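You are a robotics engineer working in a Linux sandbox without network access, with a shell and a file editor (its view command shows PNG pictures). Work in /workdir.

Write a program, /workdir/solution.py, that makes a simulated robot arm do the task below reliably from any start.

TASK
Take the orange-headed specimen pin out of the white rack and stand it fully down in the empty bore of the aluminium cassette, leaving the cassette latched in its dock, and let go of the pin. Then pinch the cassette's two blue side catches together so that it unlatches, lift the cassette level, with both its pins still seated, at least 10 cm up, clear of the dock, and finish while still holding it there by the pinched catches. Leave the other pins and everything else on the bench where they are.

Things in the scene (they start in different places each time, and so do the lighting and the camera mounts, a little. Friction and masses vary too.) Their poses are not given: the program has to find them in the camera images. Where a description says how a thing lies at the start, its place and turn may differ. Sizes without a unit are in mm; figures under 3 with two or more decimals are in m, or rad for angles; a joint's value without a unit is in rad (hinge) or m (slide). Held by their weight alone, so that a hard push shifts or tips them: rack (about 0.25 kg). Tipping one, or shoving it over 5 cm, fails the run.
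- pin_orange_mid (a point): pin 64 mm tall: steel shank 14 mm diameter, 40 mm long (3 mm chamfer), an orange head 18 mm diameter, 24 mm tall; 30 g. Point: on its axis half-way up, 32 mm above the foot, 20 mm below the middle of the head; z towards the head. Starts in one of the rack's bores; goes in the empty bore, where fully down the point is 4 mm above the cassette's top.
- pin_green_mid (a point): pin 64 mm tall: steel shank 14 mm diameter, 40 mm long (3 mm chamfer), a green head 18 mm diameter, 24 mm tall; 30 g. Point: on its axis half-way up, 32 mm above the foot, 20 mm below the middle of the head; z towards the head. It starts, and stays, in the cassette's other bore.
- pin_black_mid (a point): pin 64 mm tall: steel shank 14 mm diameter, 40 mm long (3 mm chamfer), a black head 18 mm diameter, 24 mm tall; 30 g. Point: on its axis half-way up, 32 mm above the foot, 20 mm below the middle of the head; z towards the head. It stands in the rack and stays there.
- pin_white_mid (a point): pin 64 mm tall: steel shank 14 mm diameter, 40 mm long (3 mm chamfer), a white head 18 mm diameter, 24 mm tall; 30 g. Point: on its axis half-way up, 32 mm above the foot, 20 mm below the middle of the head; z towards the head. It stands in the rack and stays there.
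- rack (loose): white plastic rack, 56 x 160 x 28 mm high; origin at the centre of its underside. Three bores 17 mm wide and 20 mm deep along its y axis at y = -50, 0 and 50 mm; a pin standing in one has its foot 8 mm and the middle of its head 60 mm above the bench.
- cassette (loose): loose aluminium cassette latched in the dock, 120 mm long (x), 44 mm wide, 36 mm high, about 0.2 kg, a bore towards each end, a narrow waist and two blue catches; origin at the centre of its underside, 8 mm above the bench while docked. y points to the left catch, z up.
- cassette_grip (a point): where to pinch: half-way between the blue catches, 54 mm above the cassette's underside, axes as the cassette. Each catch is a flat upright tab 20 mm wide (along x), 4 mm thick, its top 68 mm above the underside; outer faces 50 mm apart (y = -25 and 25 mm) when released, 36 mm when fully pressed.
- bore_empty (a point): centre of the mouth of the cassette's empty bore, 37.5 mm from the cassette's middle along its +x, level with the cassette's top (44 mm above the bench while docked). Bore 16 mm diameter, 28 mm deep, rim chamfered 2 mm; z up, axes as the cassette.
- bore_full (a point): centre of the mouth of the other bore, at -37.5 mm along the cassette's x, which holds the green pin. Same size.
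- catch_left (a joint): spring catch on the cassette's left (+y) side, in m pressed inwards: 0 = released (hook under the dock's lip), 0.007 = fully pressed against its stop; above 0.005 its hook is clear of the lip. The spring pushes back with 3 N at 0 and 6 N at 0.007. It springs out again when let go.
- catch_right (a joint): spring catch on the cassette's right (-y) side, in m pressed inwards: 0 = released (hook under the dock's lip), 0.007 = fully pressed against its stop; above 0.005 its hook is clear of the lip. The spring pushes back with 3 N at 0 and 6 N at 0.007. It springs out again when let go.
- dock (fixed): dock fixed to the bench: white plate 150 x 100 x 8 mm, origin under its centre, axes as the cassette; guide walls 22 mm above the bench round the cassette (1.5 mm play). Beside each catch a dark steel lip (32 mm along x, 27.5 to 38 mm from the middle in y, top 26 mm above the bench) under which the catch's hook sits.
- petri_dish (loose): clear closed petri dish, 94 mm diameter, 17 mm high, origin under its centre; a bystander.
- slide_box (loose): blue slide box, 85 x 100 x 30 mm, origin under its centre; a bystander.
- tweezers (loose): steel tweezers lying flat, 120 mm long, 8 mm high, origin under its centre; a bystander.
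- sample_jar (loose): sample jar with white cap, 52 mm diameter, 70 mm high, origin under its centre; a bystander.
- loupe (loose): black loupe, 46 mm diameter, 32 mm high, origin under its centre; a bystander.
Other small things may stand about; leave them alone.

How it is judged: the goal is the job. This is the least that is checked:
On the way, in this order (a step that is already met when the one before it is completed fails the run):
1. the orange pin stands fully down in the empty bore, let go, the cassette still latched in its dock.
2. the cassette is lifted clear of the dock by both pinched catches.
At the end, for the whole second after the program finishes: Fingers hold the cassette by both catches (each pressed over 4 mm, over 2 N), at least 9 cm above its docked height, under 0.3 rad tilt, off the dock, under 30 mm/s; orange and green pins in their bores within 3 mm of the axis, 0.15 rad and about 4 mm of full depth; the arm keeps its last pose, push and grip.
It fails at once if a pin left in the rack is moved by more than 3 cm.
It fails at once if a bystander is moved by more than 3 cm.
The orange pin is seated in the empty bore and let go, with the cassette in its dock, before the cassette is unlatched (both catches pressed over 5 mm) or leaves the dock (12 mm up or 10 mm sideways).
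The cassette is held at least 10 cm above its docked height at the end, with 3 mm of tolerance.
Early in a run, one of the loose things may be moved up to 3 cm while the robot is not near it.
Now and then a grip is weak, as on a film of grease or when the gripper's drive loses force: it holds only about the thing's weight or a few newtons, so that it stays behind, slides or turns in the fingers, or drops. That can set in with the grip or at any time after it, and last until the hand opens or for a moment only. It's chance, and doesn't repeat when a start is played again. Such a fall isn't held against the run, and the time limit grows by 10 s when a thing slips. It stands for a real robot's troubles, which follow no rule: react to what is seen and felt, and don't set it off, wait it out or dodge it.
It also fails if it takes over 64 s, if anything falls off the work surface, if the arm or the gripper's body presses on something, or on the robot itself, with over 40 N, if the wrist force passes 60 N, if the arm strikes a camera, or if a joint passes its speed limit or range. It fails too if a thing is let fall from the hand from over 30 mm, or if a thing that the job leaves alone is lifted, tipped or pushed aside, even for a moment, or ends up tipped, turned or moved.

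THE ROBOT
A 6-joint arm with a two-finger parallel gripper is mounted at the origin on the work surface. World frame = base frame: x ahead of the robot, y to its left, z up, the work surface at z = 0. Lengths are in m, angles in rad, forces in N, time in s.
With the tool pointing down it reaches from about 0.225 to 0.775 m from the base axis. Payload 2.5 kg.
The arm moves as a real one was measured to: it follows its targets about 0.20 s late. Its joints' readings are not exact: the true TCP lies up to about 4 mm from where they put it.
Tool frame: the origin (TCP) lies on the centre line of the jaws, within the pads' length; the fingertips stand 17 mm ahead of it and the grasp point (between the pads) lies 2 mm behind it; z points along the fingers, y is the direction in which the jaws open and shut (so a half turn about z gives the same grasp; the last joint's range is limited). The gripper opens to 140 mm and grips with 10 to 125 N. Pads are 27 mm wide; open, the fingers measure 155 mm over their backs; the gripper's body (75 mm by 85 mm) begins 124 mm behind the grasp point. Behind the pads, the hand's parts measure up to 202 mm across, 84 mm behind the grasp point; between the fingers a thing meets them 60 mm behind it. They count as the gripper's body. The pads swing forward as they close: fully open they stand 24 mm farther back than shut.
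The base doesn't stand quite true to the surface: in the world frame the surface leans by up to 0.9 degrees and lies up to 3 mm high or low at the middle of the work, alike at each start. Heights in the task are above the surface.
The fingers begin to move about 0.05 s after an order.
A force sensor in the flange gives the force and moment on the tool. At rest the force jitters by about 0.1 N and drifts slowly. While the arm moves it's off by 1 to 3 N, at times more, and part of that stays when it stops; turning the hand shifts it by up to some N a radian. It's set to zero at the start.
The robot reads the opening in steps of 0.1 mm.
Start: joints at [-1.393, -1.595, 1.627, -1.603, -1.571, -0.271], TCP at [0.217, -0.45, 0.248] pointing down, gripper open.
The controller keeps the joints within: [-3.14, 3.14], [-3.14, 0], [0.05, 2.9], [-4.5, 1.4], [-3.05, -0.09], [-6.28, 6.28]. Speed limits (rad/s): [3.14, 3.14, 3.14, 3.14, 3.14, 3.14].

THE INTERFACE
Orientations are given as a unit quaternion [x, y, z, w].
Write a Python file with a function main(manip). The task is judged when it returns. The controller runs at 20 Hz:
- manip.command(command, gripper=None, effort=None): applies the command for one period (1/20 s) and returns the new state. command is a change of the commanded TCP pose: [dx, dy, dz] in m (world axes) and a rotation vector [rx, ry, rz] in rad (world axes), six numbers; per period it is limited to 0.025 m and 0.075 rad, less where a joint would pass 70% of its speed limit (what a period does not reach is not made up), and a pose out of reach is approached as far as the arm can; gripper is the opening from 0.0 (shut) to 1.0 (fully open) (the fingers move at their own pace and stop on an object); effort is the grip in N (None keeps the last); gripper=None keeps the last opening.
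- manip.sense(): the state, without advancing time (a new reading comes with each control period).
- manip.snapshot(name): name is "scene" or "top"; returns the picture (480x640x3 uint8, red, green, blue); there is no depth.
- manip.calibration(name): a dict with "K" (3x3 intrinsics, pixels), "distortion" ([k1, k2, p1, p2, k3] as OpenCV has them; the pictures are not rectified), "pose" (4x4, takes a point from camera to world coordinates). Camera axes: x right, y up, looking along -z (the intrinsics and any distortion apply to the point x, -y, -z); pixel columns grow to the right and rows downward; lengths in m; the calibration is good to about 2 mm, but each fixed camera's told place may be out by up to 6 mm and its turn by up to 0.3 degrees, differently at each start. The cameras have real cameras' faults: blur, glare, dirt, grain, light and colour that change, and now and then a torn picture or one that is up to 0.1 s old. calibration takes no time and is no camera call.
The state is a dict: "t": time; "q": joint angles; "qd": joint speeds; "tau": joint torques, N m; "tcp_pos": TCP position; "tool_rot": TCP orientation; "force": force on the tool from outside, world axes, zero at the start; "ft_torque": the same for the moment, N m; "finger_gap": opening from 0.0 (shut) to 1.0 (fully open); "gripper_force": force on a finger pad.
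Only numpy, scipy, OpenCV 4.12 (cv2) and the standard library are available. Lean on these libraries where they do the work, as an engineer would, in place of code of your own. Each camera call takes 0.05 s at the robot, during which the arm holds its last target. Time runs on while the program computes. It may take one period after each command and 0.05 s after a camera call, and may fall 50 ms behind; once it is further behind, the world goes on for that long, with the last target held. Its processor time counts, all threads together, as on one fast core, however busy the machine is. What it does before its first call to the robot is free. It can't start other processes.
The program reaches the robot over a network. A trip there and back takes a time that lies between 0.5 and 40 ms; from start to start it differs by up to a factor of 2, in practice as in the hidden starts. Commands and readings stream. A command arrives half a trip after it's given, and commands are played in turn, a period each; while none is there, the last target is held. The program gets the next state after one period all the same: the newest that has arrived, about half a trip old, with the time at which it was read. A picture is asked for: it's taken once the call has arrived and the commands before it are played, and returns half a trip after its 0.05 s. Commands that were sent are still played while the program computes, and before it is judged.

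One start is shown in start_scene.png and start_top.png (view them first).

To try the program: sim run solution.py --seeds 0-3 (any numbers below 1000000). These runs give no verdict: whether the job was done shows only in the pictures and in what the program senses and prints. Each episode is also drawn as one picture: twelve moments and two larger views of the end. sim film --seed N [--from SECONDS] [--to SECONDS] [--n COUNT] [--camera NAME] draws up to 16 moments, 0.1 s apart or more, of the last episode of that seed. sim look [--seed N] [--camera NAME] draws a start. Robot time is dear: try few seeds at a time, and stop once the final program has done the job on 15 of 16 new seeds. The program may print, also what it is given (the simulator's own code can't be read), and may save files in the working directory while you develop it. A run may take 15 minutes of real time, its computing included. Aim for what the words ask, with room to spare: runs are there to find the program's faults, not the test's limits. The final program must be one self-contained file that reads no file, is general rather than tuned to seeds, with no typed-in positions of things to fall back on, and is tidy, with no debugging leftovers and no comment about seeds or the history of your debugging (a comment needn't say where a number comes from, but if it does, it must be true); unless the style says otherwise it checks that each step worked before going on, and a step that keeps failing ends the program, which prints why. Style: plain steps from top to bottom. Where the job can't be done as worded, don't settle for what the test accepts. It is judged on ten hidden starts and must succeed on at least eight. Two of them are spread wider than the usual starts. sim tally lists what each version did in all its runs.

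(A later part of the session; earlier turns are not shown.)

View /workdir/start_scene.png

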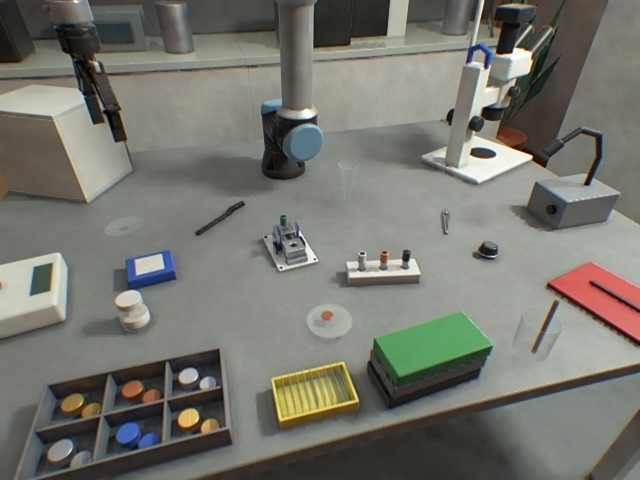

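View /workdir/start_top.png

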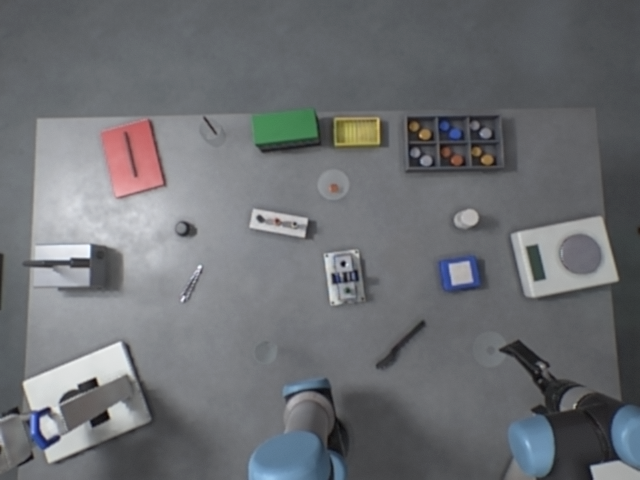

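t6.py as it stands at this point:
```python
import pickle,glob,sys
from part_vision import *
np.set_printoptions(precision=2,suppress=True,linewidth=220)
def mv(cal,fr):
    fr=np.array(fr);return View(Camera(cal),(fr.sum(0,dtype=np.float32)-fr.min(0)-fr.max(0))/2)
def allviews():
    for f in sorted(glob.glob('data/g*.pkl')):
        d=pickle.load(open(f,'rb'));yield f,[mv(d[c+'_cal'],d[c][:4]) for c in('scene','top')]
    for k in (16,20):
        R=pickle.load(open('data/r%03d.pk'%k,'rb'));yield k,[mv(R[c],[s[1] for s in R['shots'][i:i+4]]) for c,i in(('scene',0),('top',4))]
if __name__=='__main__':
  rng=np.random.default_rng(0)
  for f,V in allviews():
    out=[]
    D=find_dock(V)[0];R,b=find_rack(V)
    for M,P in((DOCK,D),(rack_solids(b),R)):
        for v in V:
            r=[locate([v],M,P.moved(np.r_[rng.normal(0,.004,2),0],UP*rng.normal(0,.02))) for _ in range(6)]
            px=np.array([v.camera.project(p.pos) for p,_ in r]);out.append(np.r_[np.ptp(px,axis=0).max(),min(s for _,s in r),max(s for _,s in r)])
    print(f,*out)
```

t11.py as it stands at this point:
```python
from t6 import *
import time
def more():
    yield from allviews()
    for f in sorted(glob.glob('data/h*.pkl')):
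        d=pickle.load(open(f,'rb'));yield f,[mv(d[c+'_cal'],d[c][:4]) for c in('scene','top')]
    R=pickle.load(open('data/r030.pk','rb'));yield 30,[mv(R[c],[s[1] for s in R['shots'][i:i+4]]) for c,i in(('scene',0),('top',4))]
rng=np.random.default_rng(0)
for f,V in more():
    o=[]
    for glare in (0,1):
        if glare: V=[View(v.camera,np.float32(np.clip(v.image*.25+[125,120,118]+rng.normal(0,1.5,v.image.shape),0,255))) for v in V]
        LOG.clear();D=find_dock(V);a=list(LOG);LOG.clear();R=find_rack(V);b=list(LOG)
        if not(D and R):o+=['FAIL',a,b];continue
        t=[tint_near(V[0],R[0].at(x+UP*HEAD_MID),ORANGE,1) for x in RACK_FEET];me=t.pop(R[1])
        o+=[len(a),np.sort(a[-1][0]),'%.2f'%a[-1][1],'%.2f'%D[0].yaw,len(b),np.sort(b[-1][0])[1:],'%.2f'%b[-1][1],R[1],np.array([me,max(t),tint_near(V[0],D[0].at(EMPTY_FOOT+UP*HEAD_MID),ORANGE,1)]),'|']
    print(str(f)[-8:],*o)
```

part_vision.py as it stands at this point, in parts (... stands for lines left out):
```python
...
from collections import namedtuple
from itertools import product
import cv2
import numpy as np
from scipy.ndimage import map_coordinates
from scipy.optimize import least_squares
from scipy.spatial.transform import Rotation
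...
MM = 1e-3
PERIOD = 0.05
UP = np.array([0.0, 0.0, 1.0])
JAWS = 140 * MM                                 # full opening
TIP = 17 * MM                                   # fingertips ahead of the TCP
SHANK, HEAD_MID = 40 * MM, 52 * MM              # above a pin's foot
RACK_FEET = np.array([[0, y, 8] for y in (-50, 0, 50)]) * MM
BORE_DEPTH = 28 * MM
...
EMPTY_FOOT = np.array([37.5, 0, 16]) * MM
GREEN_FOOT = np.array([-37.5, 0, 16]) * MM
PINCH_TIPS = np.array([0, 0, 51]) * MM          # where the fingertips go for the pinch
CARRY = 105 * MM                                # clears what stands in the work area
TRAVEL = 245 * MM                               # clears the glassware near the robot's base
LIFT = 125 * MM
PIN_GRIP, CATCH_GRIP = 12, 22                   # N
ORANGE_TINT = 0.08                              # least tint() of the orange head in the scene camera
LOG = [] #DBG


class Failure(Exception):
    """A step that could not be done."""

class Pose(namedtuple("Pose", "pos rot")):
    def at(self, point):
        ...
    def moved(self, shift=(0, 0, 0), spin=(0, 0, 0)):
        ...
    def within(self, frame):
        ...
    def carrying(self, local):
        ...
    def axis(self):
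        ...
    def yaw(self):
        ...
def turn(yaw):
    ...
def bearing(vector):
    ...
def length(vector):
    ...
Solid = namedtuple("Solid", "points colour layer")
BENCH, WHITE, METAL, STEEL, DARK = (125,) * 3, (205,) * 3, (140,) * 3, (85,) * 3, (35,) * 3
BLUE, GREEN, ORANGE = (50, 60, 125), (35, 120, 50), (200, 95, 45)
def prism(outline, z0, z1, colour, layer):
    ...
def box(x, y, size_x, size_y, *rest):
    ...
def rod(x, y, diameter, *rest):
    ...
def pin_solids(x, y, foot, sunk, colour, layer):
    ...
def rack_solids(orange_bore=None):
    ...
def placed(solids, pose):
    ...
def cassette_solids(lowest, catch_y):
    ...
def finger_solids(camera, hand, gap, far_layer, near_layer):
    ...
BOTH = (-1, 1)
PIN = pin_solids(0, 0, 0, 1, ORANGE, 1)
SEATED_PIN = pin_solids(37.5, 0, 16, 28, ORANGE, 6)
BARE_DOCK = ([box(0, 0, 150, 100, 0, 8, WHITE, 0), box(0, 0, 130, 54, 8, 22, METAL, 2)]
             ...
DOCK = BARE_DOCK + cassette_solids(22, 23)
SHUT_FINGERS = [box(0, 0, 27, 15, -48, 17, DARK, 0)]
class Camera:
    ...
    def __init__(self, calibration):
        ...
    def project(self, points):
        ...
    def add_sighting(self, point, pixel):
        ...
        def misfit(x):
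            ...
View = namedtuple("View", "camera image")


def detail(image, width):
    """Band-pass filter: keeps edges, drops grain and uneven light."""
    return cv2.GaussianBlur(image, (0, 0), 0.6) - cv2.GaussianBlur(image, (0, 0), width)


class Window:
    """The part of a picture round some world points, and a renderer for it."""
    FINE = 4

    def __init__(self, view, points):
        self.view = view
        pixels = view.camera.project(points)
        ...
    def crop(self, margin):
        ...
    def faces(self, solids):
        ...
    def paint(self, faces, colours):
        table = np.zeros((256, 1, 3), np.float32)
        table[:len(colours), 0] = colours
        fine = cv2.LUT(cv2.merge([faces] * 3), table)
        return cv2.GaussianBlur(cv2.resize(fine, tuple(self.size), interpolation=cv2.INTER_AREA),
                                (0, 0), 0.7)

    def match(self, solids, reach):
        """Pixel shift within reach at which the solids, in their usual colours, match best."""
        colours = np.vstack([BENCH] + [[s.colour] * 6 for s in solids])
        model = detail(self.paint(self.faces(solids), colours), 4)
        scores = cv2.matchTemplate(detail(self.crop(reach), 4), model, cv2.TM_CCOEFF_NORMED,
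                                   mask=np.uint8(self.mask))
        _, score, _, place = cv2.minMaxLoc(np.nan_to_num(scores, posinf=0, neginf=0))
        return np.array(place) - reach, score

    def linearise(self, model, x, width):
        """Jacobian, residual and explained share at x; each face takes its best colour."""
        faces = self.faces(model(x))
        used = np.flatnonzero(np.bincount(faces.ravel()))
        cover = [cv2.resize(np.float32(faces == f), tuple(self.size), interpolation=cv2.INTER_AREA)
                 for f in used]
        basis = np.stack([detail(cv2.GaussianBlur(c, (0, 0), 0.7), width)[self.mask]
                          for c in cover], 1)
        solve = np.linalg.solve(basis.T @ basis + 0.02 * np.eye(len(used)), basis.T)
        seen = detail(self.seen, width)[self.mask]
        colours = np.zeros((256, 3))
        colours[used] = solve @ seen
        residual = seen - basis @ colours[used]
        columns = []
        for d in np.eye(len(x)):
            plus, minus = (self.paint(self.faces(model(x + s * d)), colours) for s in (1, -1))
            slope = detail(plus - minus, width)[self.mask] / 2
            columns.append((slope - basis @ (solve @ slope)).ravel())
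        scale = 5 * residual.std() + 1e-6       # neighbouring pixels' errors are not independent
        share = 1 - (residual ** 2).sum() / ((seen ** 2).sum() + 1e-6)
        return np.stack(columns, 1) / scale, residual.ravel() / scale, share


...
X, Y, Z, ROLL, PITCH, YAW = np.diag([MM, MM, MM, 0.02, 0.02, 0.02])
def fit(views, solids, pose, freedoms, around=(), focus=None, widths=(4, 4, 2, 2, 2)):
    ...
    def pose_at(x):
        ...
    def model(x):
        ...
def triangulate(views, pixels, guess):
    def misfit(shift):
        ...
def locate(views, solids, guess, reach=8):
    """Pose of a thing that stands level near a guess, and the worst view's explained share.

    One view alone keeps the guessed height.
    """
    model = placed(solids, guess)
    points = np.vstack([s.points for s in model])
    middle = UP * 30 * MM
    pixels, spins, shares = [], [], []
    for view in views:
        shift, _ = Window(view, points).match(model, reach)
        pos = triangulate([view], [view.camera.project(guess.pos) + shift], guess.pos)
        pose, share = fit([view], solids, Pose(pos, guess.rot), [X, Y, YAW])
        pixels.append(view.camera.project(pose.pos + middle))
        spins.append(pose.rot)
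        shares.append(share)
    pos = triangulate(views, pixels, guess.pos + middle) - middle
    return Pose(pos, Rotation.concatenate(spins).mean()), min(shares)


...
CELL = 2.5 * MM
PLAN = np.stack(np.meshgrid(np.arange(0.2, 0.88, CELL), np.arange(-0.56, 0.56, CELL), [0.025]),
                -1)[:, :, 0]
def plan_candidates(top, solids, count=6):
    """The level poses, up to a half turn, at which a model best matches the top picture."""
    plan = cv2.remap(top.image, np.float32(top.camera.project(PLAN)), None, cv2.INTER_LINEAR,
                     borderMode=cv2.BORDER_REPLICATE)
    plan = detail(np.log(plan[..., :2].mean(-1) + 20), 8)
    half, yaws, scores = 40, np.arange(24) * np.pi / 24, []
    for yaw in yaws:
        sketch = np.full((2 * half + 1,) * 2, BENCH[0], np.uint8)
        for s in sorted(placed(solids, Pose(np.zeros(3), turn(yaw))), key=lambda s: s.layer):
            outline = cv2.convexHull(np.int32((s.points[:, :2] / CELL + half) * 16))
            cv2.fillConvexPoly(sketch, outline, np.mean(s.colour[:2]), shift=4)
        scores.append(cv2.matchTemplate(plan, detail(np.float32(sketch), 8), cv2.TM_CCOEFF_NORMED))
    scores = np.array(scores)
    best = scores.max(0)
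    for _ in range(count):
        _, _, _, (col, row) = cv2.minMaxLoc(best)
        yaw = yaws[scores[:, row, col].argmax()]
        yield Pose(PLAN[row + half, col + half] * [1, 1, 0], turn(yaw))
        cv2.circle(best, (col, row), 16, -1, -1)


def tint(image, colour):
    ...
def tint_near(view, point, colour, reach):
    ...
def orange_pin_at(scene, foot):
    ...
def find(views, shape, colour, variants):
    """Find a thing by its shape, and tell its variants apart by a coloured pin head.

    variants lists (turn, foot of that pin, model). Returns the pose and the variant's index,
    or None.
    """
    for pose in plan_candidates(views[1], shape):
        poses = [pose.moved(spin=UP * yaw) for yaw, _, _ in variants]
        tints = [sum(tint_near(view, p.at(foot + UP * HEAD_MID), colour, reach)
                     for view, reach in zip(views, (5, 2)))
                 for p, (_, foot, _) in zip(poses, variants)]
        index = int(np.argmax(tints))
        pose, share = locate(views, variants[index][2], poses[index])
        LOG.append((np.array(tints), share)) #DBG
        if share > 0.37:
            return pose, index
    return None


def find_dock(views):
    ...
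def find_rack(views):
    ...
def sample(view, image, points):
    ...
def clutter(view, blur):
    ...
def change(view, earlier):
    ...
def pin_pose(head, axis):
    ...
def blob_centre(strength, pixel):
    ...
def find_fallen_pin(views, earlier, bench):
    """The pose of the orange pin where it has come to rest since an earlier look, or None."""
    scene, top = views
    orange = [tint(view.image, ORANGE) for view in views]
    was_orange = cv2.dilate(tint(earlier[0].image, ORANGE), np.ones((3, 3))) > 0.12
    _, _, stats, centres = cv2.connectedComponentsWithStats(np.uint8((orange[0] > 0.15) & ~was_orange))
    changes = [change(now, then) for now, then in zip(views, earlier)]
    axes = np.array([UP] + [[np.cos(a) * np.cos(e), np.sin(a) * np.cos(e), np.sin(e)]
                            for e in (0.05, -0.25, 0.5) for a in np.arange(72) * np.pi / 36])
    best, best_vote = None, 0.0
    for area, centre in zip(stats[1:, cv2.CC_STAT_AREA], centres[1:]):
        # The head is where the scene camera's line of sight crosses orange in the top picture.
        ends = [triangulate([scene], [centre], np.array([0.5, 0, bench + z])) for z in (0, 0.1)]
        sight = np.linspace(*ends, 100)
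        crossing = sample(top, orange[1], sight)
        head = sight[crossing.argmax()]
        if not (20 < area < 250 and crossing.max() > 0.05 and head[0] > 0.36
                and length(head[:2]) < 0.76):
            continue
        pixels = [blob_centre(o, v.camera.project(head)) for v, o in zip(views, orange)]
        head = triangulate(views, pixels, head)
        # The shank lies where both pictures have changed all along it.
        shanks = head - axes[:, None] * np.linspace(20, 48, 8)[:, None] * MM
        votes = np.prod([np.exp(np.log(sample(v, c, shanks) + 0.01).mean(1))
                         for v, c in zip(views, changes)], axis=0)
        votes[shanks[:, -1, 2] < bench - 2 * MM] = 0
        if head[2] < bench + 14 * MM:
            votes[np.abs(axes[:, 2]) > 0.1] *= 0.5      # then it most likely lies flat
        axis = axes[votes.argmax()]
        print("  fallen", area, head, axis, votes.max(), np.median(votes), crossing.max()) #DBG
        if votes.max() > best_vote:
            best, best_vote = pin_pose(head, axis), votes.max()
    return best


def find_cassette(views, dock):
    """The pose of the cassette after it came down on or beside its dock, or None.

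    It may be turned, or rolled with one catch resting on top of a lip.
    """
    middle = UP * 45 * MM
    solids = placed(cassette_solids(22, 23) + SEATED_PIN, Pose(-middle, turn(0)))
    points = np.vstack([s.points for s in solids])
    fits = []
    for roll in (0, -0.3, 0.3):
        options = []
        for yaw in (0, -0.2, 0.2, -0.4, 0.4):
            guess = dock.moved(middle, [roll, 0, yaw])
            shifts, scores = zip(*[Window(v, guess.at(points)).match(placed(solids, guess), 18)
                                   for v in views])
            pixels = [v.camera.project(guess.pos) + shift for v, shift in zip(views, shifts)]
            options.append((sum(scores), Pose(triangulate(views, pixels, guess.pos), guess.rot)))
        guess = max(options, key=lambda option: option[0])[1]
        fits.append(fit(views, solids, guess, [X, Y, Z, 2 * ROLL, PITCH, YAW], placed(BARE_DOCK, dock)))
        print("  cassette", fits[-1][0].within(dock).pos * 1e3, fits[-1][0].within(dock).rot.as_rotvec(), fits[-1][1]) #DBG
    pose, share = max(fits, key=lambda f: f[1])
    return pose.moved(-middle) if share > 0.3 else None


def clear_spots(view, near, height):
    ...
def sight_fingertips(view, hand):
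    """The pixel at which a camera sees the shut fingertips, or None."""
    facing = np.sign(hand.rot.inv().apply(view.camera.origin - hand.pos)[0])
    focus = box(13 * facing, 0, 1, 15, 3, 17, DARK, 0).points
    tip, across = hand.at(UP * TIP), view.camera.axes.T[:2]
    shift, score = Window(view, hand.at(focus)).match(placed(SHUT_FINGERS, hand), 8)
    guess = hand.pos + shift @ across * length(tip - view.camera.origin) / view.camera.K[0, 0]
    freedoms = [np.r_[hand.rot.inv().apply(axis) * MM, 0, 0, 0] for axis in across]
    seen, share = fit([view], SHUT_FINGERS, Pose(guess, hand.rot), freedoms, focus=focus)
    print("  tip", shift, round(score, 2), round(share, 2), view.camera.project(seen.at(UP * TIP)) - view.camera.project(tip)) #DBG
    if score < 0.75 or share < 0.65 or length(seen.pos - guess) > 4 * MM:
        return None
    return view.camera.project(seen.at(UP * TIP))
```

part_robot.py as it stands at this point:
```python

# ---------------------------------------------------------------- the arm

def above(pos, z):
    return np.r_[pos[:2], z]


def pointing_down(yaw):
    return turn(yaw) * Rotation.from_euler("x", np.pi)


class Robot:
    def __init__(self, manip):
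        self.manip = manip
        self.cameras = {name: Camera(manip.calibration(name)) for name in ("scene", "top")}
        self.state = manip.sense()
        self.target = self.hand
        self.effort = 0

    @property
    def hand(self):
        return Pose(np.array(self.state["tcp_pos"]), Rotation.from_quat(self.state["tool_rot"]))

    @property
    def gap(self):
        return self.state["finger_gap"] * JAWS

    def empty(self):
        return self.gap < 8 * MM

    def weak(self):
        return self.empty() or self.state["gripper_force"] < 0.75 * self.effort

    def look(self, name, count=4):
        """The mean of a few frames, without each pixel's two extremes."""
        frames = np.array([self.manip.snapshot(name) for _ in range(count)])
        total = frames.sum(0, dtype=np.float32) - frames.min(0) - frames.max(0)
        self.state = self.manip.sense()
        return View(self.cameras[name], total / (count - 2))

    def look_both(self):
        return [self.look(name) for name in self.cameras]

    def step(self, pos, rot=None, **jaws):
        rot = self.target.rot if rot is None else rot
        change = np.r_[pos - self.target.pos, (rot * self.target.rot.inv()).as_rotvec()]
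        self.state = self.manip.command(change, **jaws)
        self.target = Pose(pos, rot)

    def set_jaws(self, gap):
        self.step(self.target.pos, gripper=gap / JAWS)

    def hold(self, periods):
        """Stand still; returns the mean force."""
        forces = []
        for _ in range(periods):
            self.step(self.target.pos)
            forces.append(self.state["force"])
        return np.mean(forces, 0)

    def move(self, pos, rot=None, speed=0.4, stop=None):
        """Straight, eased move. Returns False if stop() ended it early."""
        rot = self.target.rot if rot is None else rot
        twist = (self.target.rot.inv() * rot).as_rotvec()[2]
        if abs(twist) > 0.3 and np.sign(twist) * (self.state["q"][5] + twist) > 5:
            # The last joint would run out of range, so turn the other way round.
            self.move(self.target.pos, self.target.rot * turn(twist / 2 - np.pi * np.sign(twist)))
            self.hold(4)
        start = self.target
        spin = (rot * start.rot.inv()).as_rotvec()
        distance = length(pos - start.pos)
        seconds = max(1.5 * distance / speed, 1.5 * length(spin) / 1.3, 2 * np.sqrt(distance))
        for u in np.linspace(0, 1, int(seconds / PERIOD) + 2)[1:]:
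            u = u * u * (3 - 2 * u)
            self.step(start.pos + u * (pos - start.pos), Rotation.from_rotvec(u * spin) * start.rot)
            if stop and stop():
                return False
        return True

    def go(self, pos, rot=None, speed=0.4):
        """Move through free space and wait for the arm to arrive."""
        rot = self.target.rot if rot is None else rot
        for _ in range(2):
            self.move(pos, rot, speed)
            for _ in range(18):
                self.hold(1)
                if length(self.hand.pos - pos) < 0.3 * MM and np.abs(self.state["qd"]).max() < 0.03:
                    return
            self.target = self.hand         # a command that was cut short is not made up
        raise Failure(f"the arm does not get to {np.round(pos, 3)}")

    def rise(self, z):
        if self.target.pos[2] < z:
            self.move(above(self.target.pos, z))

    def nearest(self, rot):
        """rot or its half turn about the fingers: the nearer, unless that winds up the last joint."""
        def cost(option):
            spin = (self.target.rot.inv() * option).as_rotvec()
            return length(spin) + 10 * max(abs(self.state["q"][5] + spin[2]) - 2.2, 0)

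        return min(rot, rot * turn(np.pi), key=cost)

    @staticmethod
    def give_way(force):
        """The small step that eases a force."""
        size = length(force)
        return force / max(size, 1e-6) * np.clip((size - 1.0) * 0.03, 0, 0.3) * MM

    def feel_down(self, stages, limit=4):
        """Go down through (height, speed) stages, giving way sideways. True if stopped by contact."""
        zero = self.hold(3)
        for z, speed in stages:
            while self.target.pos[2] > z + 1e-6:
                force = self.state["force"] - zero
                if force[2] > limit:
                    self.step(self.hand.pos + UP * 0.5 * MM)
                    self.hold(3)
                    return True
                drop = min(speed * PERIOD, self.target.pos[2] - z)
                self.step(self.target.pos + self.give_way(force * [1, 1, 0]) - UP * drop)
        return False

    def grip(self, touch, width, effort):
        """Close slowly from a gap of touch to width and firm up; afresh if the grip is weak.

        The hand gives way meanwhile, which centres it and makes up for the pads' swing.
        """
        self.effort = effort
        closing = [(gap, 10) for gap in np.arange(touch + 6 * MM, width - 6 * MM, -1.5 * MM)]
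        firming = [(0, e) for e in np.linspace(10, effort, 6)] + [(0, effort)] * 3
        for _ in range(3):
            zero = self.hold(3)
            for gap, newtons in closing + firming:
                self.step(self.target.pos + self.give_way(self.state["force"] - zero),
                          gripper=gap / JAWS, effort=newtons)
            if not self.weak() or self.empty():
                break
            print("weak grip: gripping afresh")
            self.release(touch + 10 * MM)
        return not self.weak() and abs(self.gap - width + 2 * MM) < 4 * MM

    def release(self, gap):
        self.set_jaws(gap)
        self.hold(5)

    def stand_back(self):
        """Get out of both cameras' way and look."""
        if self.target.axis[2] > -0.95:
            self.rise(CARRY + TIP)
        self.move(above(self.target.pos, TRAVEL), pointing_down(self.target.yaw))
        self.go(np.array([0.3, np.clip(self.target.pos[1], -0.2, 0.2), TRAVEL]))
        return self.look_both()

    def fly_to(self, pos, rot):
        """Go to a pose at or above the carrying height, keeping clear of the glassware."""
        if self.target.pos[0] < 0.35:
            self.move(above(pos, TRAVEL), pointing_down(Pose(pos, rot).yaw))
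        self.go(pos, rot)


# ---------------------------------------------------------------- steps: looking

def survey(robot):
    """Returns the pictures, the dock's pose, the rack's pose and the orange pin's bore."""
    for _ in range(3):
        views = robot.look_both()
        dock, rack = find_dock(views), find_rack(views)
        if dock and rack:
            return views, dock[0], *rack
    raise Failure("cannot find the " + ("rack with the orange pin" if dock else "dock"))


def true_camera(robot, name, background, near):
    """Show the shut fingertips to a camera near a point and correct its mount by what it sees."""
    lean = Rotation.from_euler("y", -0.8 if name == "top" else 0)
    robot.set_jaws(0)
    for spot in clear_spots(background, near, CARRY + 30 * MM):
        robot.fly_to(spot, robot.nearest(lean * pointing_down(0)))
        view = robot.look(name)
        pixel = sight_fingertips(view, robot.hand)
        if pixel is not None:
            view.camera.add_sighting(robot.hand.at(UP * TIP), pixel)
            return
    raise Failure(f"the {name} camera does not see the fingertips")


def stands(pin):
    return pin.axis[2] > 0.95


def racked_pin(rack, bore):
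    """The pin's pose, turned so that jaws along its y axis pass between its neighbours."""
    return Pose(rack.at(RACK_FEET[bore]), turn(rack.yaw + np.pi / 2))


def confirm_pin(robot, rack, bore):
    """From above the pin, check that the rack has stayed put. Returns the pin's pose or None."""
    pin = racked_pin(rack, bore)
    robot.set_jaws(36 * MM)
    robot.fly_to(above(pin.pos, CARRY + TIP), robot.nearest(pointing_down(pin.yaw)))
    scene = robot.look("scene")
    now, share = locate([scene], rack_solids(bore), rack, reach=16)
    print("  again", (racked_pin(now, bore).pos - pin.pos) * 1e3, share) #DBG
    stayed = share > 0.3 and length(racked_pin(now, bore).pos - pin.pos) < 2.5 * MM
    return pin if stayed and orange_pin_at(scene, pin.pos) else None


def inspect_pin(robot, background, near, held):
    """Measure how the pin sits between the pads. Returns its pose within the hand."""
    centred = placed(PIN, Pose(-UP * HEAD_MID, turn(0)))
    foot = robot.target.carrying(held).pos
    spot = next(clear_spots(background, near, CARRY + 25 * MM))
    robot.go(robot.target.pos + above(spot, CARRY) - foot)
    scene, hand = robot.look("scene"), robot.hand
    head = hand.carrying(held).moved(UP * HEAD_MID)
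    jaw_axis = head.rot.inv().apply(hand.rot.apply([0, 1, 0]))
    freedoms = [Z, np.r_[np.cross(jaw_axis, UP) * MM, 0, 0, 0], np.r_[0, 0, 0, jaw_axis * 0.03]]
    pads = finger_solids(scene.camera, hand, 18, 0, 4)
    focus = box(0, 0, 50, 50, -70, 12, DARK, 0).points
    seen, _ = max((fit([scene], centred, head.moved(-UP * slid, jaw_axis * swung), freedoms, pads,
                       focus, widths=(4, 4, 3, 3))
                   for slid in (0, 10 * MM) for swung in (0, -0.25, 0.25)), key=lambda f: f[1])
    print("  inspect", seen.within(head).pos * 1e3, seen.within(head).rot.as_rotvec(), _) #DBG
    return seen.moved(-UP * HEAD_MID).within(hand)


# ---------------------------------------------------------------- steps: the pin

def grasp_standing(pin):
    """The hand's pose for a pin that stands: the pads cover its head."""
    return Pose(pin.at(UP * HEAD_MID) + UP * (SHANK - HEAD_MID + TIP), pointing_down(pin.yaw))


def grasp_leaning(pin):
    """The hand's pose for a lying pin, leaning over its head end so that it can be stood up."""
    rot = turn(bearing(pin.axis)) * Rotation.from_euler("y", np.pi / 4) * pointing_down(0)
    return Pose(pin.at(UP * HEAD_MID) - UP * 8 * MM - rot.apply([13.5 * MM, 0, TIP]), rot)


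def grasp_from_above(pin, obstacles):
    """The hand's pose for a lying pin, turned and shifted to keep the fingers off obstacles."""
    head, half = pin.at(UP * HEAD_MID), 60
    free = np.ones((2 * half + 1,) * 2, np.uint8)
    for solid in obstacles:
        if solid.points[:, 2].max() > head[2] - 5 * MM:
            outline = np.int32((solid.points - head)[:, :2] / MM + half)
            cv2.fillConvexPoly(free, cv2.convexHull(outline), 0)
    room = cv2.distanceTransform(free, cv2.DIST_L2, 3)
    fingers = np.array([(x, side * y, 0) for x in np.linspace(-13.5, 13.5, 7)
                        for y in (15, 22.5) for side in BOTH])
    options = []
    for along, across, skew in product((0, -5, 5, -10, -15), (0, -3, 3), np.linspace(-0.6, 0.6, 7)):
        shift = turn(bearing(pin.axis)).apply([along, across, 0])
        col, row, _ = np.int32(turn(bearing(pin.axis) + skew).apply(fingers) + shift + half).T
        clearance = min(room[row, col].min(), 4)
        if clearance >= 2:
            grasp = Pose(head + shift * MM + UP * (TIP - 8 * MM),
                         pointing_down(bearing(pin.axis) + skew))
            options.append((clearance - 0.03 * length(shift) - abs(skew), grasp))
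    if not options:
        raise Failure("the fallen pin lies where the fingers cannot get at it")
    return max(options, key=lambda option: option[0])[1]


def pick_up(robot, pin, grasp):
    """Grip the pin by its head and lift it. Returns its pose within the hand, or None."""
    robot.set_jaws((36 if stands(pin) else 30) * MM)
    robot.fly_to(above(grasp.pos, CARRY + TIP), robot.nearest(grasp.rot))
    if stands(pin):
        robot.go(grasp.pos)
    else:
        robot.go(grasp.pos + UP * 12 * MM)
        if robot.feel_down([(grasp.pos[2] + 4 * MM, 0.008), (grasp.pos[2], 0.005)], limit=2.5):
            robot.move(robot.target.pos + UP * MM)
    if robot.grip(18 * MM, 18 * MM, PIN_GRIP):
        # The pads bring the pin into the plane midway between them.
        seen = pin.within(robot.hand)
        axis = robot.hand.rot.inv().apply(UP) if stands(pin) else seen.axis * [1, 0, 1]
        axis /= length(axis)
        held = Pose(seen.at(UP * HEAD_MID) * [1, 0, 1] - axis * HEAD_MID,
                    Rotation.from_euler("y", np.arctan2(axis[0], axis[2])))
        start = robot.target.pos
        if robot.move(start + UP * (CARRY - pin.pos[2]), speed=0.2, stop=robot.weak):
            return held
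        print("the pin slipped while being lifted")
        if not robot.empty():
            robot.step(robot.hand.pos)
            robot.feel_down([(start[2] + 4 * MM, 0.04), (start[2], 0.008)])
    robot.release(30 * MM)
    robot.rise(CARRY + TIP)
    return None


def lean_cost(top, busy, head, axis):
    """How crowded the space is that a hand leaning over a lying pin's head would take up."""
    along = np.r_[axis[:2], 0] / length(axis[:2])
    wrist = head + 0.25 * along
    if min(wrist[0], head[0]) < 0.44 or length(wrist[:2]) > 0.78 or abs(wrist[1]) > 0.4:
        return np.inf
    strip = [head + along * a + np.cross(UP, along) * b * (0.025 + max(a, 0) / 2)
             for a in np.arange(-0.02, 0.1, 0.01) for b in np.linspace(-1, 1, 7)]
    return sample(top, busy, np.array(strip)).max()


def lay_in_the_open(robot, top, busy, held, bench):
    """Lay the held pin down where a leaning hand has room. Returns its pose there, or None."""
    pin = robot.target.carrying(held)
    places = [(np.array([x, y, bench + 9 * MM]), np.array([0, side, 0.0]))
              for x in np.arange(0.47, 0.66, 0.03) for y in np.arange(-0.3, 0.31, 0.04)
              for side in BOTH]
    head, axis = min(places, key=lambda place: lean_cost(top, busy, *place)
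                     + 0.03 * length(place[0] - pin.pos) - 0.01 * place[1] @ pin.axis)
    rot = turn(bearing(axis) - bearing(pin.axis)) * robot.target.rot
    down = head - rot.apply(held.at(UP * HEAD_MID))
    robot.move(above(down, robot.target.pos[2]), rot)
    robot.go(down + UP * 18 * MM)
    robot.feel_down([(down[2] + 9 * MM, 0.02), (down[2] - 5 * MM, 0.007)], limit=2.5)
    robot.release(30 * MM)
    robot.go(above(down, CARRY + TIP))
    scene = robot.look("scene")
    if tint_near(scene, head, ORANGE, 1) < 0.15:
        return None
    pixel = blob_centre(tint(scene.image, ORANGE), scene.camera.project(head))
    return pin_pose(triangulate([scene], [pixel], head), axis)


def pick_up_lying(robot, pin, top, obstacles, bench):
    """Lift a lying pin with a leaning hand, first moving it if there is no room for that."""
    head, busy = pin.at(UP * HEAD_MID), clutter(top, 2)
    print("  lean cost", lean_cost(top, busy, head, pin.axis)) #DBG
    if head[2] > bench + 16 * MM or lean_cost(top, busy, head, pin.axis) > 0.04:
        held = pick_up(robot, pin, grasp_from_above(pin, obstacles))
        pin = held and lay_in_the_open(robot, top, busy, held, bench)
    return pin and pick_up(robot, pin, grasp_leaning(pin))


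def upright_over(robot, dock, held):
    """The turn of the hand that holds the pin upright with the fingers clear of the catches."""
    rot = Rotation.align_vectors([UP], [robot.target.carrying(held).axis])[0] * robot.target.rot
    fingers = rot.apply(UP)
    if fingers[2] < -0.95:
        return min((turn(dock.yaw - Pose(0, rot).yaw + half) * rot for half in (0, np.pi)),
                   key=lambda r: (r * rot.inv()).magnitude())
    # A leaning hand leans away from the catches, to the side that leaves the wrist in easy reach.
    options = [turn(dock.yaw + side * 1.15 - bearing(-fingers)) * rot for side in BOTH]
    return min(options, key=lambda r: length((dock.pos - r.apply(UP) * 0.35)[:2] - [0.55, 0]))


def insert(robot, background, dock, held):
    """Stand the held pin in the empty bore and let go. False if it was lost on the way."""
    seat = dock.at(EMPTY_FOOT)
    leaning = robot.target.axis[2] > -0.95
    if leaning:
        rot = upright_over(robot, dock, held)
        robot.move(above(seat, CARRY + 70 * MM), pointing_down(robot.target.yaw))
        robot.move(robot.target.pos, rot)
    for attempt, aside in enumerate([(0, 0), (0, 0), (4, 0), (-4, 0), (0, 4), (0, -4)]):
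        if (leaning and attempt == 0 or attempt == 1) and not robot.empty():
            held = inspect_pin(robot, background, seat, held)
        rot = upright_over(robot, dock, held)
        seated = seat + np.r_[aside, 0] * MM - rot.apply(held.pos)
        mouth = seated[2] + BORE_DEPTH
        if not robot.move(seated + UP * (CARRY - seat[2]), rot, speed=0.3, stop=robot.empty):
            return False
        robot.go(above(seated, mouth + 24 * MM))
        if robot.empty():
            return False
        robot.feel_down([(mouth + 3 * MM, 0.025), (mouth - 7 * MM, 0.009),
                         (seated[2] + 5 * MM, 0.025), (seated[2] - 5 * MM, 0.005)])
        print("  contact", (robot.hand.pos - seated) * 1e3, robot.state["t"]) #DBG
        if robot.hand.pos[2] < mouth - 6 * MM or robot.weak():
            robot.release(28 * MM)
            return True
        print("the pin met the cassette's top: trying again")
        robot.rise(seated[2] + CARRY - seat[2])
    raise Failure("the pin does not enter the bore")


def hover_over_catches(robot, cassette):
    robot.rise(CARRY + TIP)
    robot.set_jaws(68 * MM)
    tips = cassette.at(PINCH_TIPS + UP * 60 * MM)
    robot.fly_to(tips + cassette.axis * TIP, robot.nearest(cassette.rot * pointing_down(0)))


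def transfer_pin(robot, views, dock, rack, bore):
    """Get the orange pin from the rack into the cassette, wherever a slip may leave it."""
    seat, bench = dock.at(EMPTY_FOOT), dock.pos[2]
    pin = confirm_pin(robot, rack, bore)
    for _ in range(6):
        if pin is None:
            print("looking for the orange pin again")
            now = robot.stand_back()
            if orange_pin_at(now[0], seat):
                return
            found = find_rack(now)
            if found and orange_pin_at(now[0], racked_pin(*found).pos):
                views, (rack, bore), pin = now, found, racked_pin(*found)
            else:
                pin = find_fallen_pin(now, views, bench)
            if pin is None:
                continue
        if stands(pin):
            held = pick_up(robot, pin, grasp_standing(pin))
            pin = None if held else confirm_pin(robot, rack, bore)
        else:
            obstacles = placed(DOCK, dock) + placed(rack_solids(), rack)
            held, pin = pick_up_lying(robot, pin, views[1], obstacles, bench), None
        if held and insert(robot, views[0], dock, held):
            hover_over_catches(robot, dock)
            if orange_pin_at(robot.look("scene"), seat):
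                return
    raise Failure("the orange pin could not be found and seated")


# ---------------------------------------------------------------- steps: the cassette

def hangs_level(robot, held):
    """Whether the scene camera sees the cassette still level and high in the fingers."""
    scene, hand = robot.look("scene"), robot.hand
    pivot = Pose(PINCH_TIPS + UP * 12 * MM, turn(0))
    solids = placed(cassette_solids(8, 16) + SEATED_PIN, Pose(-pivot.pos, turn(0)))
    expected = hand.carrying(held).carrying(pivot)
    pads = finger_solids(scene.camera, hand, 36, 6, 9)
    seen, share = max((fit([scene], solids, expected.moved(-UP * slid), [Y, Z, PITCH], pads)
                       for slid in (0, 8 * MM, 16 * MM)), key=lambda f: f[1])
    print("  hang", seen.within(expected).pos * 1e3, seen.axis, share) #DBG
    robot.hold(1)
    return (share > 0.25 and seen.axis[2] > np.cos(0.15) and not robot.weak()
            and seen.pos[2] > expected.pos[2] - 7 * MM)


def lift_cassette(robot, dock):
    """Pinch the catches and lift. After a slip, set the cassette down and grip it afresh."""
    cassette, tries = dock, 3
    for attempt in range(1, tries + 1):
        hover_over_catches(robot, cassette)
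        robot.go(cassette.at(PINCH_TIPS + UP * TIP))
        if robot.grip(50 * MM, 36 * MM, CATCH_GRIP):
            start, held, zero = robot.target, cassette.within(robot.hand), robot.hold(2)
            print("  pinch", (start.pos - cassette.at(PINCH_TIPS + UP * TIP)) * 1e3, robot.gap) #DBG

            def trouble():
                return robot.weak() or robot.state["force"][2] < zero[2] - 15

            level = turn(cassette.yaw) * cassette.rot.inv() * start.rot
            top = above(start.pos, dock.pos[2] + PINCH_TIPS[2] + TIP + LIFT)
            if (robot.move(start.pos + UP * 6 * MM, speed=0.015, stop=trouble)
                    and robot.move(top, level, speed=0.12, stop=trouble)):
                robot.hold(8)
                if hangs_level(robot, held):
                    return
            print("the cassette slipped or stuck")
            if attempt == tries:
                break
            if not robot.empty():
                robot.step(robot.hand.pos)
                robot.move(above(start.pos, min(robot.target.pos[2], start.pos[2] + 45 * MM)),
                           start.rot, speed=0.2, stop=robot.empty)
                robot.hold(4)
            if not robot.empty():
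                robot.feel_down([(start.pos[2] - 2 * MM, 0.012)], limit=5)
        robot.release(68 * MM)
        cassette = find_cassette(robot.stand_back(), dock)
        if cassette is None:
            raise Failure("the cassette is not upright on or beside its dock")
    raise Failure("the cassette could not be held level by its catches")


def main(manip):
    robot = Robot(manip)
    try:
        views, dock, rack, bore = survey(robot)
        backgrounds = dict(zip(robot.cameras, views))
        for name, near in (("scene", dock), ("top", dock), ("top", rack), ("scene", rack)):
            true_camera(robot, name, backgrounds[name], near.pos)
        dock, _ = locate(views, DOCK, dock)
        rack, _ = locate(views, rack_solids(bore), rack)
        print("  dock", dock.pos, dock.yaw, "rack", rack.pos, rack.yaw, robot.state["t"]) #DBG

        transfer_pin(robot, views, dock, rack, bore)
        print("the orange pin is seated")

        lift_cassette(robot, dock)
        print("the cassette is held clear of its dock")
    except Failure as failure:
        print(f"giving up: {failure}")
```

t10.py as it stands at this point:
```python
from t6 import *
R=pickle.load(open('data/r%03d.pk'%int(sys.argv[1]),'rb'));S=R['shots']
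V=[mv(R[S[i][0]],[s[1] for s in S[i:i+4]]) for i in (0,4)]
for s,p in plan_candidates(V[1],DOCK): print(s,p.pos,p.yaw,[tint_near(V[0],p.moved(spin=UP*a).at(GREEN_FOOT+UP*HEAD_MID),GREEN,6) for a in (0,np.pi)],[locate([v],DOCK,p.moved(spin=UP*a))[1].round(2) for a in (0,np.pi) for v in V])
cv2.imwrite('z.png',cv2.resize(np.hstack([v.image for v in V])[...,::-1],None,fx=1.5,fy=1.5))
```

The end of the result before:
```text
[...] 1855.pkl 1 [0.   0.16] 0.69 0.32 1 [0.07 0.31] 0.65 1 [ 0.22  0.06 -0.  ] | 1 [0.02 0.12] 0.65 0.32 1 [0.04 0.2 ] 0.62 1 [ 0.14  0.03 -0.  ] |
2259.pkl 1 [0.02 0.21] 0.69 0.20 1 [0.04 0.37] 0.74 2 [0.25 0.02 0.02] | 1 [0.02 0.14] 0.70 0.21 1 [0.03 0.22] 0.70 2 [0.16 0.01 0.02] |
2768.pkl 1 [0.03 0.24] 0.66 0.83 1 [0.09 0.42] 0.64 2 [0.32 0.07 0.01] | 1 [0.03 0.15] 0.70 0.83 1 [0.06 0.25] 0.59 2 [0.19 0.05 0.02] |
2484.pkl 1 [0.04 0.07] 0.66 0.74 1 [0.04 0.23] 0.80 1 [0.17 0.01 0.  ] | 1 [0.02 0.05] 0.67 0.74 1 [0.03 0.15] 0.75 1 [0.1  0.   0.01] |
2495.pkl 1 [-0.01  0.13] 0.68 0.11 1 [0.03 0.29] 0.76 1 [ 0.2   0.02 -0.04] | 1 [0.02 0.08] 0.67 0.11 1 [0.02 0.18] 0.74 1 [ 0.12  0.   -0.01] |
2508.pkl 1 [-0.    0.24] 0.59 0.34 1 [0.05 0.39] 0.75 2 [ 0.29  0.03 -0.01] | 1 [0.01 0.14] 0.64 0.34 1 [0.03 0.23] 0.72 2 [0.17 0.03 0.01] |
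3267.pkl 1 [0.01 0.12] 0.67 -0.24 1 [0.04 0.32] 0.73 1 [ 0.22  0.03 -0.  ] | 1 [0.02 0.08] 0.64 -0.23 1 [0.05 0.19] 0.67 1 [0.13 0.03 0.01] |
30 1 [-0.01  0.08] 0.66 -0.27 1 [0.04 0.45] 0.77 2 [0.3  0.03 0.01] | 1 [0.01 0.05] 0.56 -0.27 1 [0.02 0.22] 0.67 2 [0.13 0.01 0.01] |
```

```bash
cd /workdir; cat > t12.py <<'E'
from t6 import *
T=[]
for e in ('1959','2059','2290'):
    d=pickle.load(open(glob.glob('data/h*%s.pkl'%e)[0],'rb'));V=[mv(d[c+'_cal'],d[c][:4]) for c in('scene','top')]
    p=next(plan_candidates(V[1],rack_solids()));print(p.pos,p.yaw,[[round(locate([v],rack_solids(b),p)[1],2) for b in range(3)] for v in V])
    T.append(np.hstack([v.image for v in V]+[cv2.resize(cv2.getRectSubPix(v.image,(100,120),tuple(v.camera.project(p.pos))),(400,480),interpolation=cv2.INTER_CUBIC) for v in V]))
cv2.imwrite('z.png',np.uint8(np.clip(np.vstack(T)[...,::-1],0,255)))
E
python3 t12.py
```

View /workdir/z.png

```text
[0.63 0.12 0.  ] 0.1308996938995747 [[np.float64(0.32), np.float64(0.32), np.float64(0.32)], [np.float64(0.79), np.float64(0.79), np.float64(0.79)]]
[0.53 0.21 0.  ] 0.0 [[np.float64(0.67), np.float64(0.25), np.float64(0.67)], [np.float64(0.8), np.float64(0.8), np.float64(0.8)]]
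[0.46 0.23 0.  ] 0.6544984694978736 [[np.float64(0.35), np.float64(0.69), np.float64(0.69)], [np.float64(0.74), np.float64(0.74), np.float64(0.74)]]
```

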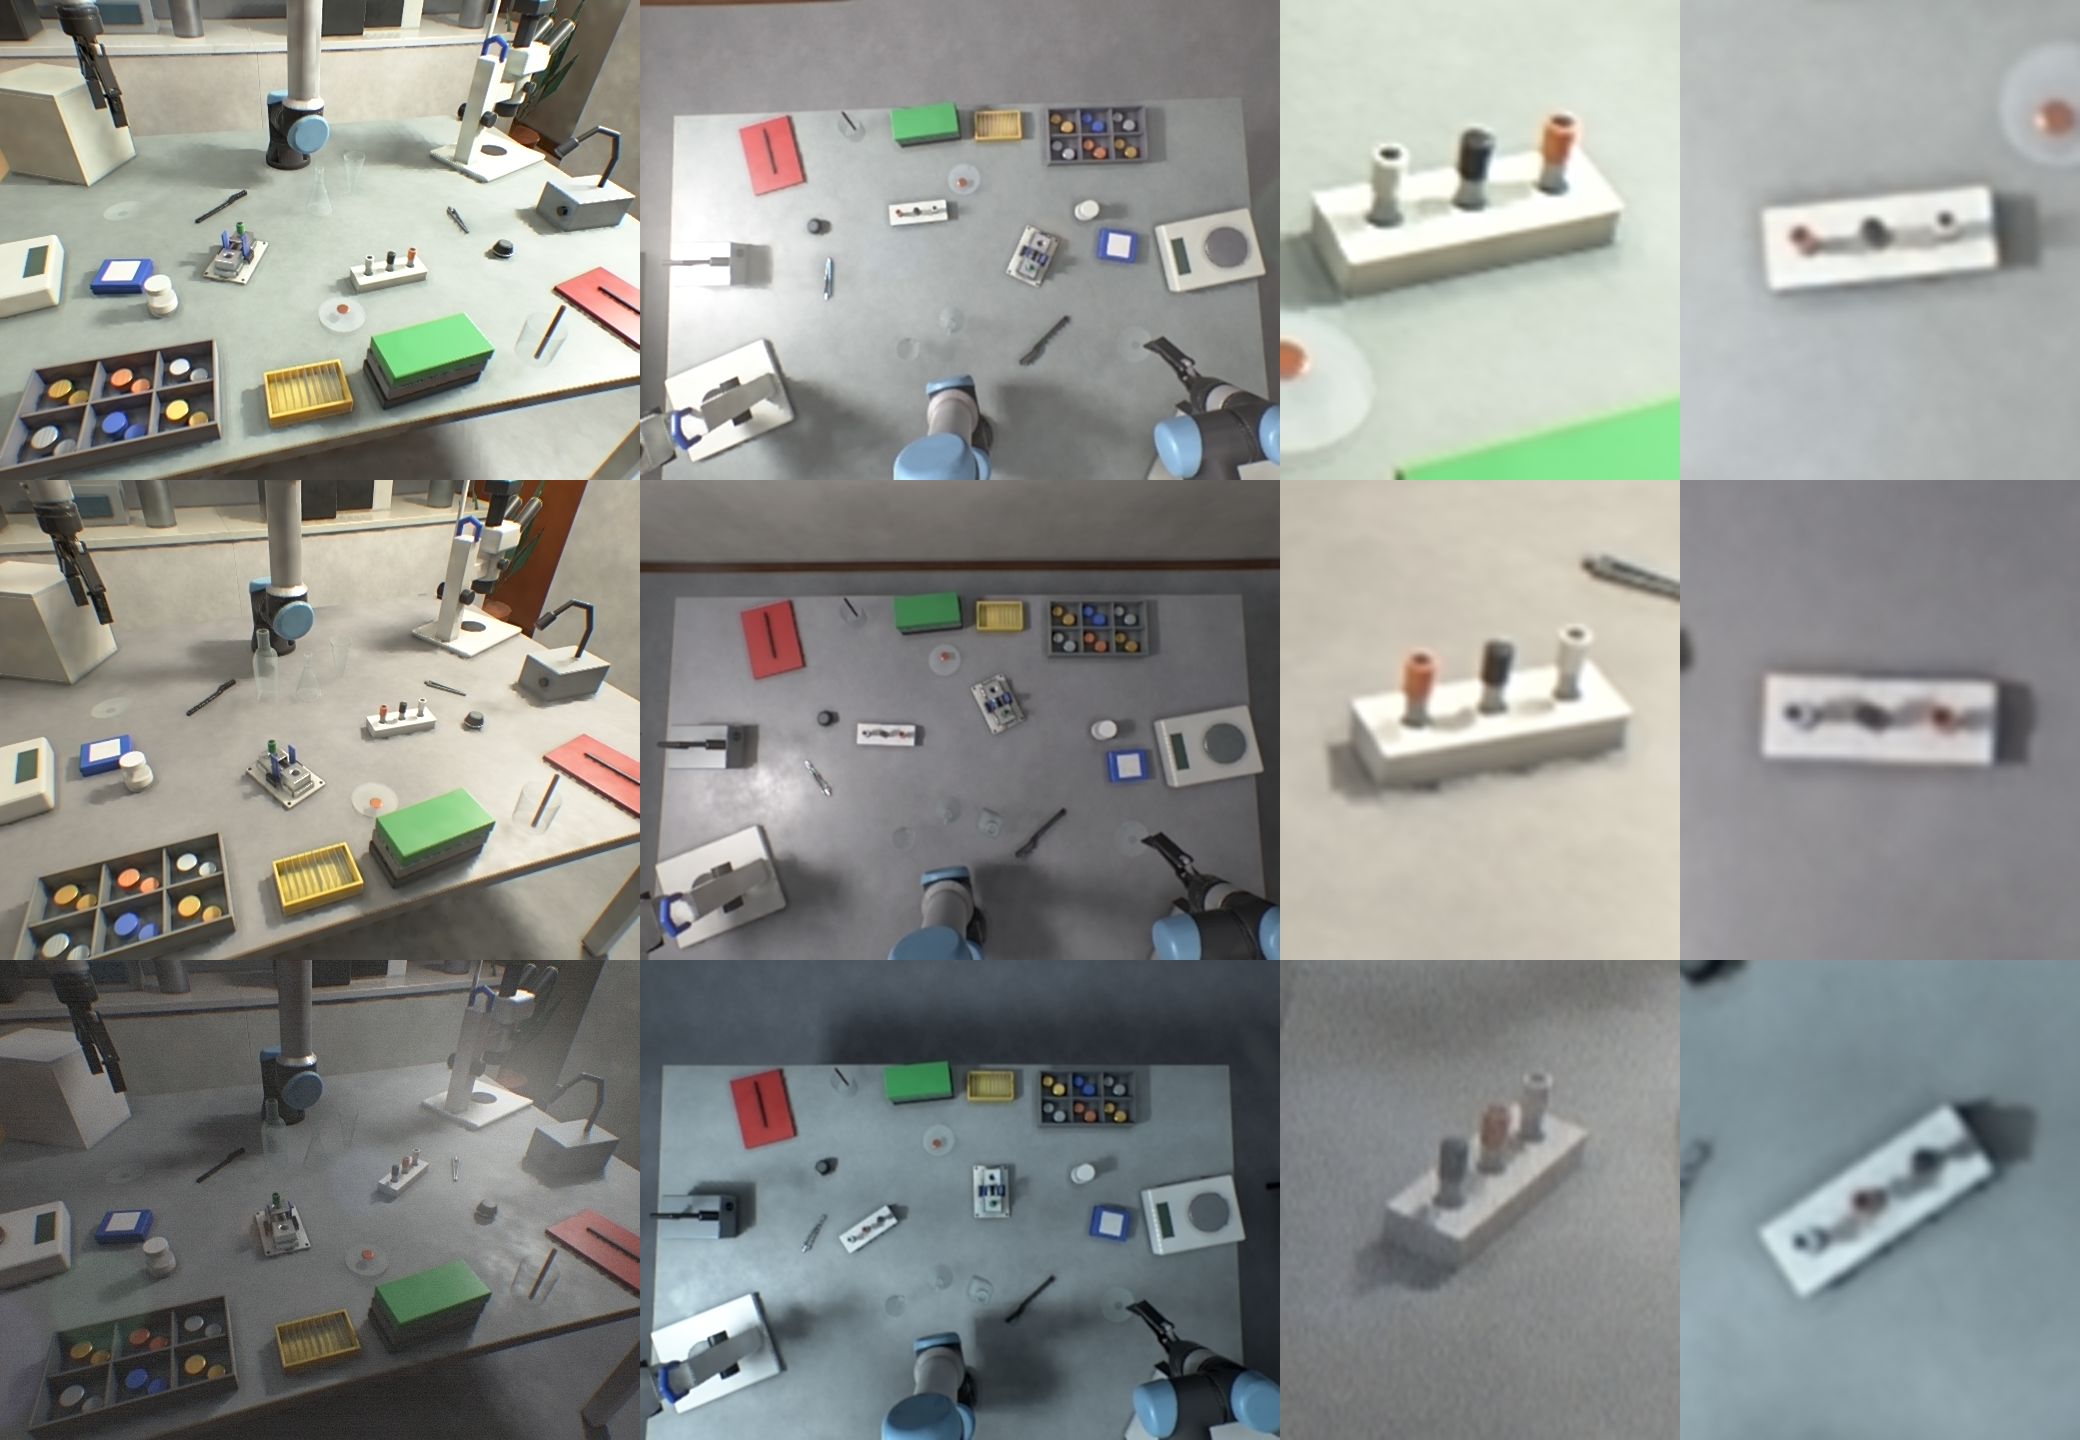

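```bash
cd /workdir; python3 - <<'E'
s=open('part_vision.py').read()
a=s.index("    def match(");b=s.index("    def linearise")
s=s[:a]+'''    def matches(self, solids, reach):
        """(Pixel shift, score) at which the solids in their usual colours match, best first."""
        shades = np.array([[0.7], [1], [0.7], [0.7], [0.7], [0.7]])         # sides are darker
        colours = np.vstack([BENCH] + [shades * s.colour for s in solids])
        model = detail(self.paint(self.faces(solids), colours), 4)
        scores = cv2.matchTemplate(detail(self.crop(reach), 4), model, cv2.TM_CCOEFF_NORMED,
                                   mask=np.uint8(self.mask))
        for place, score in peaks(np.nan_to_num(scores, posinf=0, neginf=0), 4, 3):
            yield np.array(place) - reach, score

'''+s[b:]
s=s.replace('''class Window:''','''def peaks(scores, count, apart):
    """((Column, row), score) of a map's highest places; wipes them from the map."""
    for _ in range(count):
        _, score, _, place = cv2.minMaxLoc(scores)
        yield place, score
        cv2.circle(scores, place, apart, -1, -1)


class Window:''')
s=s.replace('''        shift, _ = Window(view, points).match(model, reach)
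        pos = triangulate([view], [view.camera.project(guess.pos) + shift], guess.pos)
        pose, share = fit([view], solids, Pose(pos, guess.rot), [X, Y, YAW])
''','''        fits = []
        for shift, _ in Window(view, points).matches(model, reach):
            pos = triangulate([view], [view.camera.project(guess.pos) + shift], guess.pos)
            fits.append(fit([view], solids, Pose(pos, guess.rot), [X, Y, YAW]))
            if fits[-1][1] > 0.5:
                break
        pose, share = max(fits, key=lambda f: f[1])
''')
s=s.replace('''    best = scores.max(0)
    for _ in range(count):
        _, _, _, (col, row) = cv2.minMaxLoc(best)
''','''    for (col, row), _ in peaks(scores.max(0), count, 16):
''').replace("        cv2.circle(best, (col, row), 16, -1, -1)\n","")
s=s.replace('''            shifts, scores = zip(*[Window(v, guess.at(points)).match(placed(solids, guess), 18)
                                   for v in views])''','''            model = placed(solids, guess)
            shifts, scores = zip(*[next(Window(v, guess.at(points)).matches(model, 18))
                                   for v in views])''')
s=s.replace("Window(view, hand.at(focus)).match(placed(SHUT_FINGERS, hand), 8)","next(Window(view, hand.at(focus)).matches(placed(SHUT_FINGERS, hand), 8))")
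s=s.replace("if share > 0.37","if share > 0.4")
s=s.replace("ORANGE_TINT = 0.08 ","ORANGE_TINT = 0.065")
s=s.replace('''    was_orange = cv2.dilate(tint(earlier[0].image, ORANGE), np.ones((3, 3))) > 0.12
    _, _, stats, centres = cv2.connectedComponentsWithStats(np.uint8((orange[0] > 0.15) & ~was_orange))
''','''    was_orange = cv2.dilate(tint(earlier[0].image, ORANGE), np.ones((3, 3))) > ORANGE_TINT
    fresh = np.uint8((orange[0] > ORANGE_TINT) & ~was_orange)
    _, _, stats, centres = cv2.connectedComponentsWithStats(fresh)
''').replace("20 < area < 250 and crossing.max() > 0.05","20 < area < 300 and crossing.max() > 0.03")
open('part_vision.py','w').write(s)
s=open('part_robot.py').read()
s=s.replace("tint_near(scene, head, ORANGE, 1) < 0.15","tint_near(scene, head, ORANGE, 1) < ORANGE_TINT")
open('part_robot.py','w').write(s)
E
OMP_NUM_THREADS=1 python3 t11.py > t11.out; grep -c . t11.out; grep FAIL t11.out; grep -E '1959|2059|2290' t11.out; awk '{print $2}' t11.out | sort | uniq -c; grep -oE '\] 0\.[0-9]+ ' t11.out | sort | uniq -c | head -5
cat > t13.py <<'E'
from t6 import *
import time
for k in (17,18,16,19,21,23,31,32):
    R=pickle.load(open('data/r%03d.pk'%k,'rb'));S=R['shots']
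    G=lambda i:mv(R[S[i][0]],[s[1] for s in S[i:i+4]])
    V=[G(0),G(4)]
    for i in (8,12,16,20):
        v=G(i);v=View(V[S[i][0]=='top'].camera,v.image);s=S[i+3][2];h=Pose(s['tcp_pos'],Rotation.from_quat(s['tool_rot']))
        v.camera.add_sighting(h.at(UP*TIP),sight_fingertips(v,h))
    N=[View(V[0].camera,G(28).image),View(V[1].camera,G(32).image)]
    t=time.time();r=find_rack(N);print(k,r and orange_pin_at(N[0],r[0].at(RACK_FEET[r[1]])),round(time.time()-t,2));t=time.time();find_fallen_pin(N,V,-.002);print(round(time.time()-t,2))
E
OMP_NUM_THREADS=1 python3 t13.py | grep -v tip
```

```text
63
2059.pkl 1 [0.   0.16] 0.65 0.43 1 [0.03 0.3 ] 0.67 0 [ 0.21  0.01 -0.03] | 1 [0.01 0.1 ] 0.64 0.44 1 [0.03 0.2 ] 0.65 0 [ 0.14  0.01 -0.02] |
1959.pkl 1 [-0.05  0.21] 0.59 -0.46 1 [0.04 0.39] 0.67 2 [ 0.27  0.03 -0.06] | 1 [-0.02  0.16] 0.57 -0.46 1 [0.03 0.25] 0.64 2 [ 0.18  0.02 -0.04] |
2290.pkl 1 [0.01 0.13] 0.70 0.01 1 [0.06 0.2 ] 0.69 1 [0.12 0.03 0.02] | 1 [0.02 0.08] 0.63 0.01 1 [0.03 0.11] 0.68 1 [0.06 0.01 0.01] |
     63 1
      1 ] 0.49 
      1 ] 0.53 
      1 ] 0.54 
      2 ] 0.55 
      4 ] 0.56 
17 False 0.19
  fallen 136 [0.6  0.07 0.01] [ 0.26 -0.96  0.05] 0.11083214 0.0016774837 0.25675008
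0.33
18 False 0.18
  fallen 112 [0.56 0.   0.01] [0.71 0.71 0.05] 0.048189454 0.0012565502 0.22597826
0.4
16 False 0.18
  fallen 119 [ 0.58 -0.12  0.01] [-0.57 -0.82  0.05] 0.051939175 0.002087564 0.26273462
0.43
19 False 0.2
  fallen 139 [0.6  0.07 0.01] [ 0.26 -0.96  0.05] 0.10572007 0.0016285504 0.2643116
0.32
21 False 0.18
  fallen 99 [ 0.57 -0.02  0.01] [0.91 0.42 0.05] 0.06273251 0.0013892988 0.2324545
0.42
23 False 0.19
  fallen 141 [0.56 0.11 0.01] [0.17 0.98 0.05] 0.035287987 0.0007613209 0.46843585
0.42
31 False 0.18
  fallen 85 [0.48 0.08 0.01] [ 0.34 -0.94  0.05] 0.07036258 0.0016794138 0.390585
0.32
32 False 0.2
  fallen 126 [ 0.59 -0.12  0.01] [-0.57 -0.82  0.05] 0.048547197 0.0023805057 0.25738817
0.46
```

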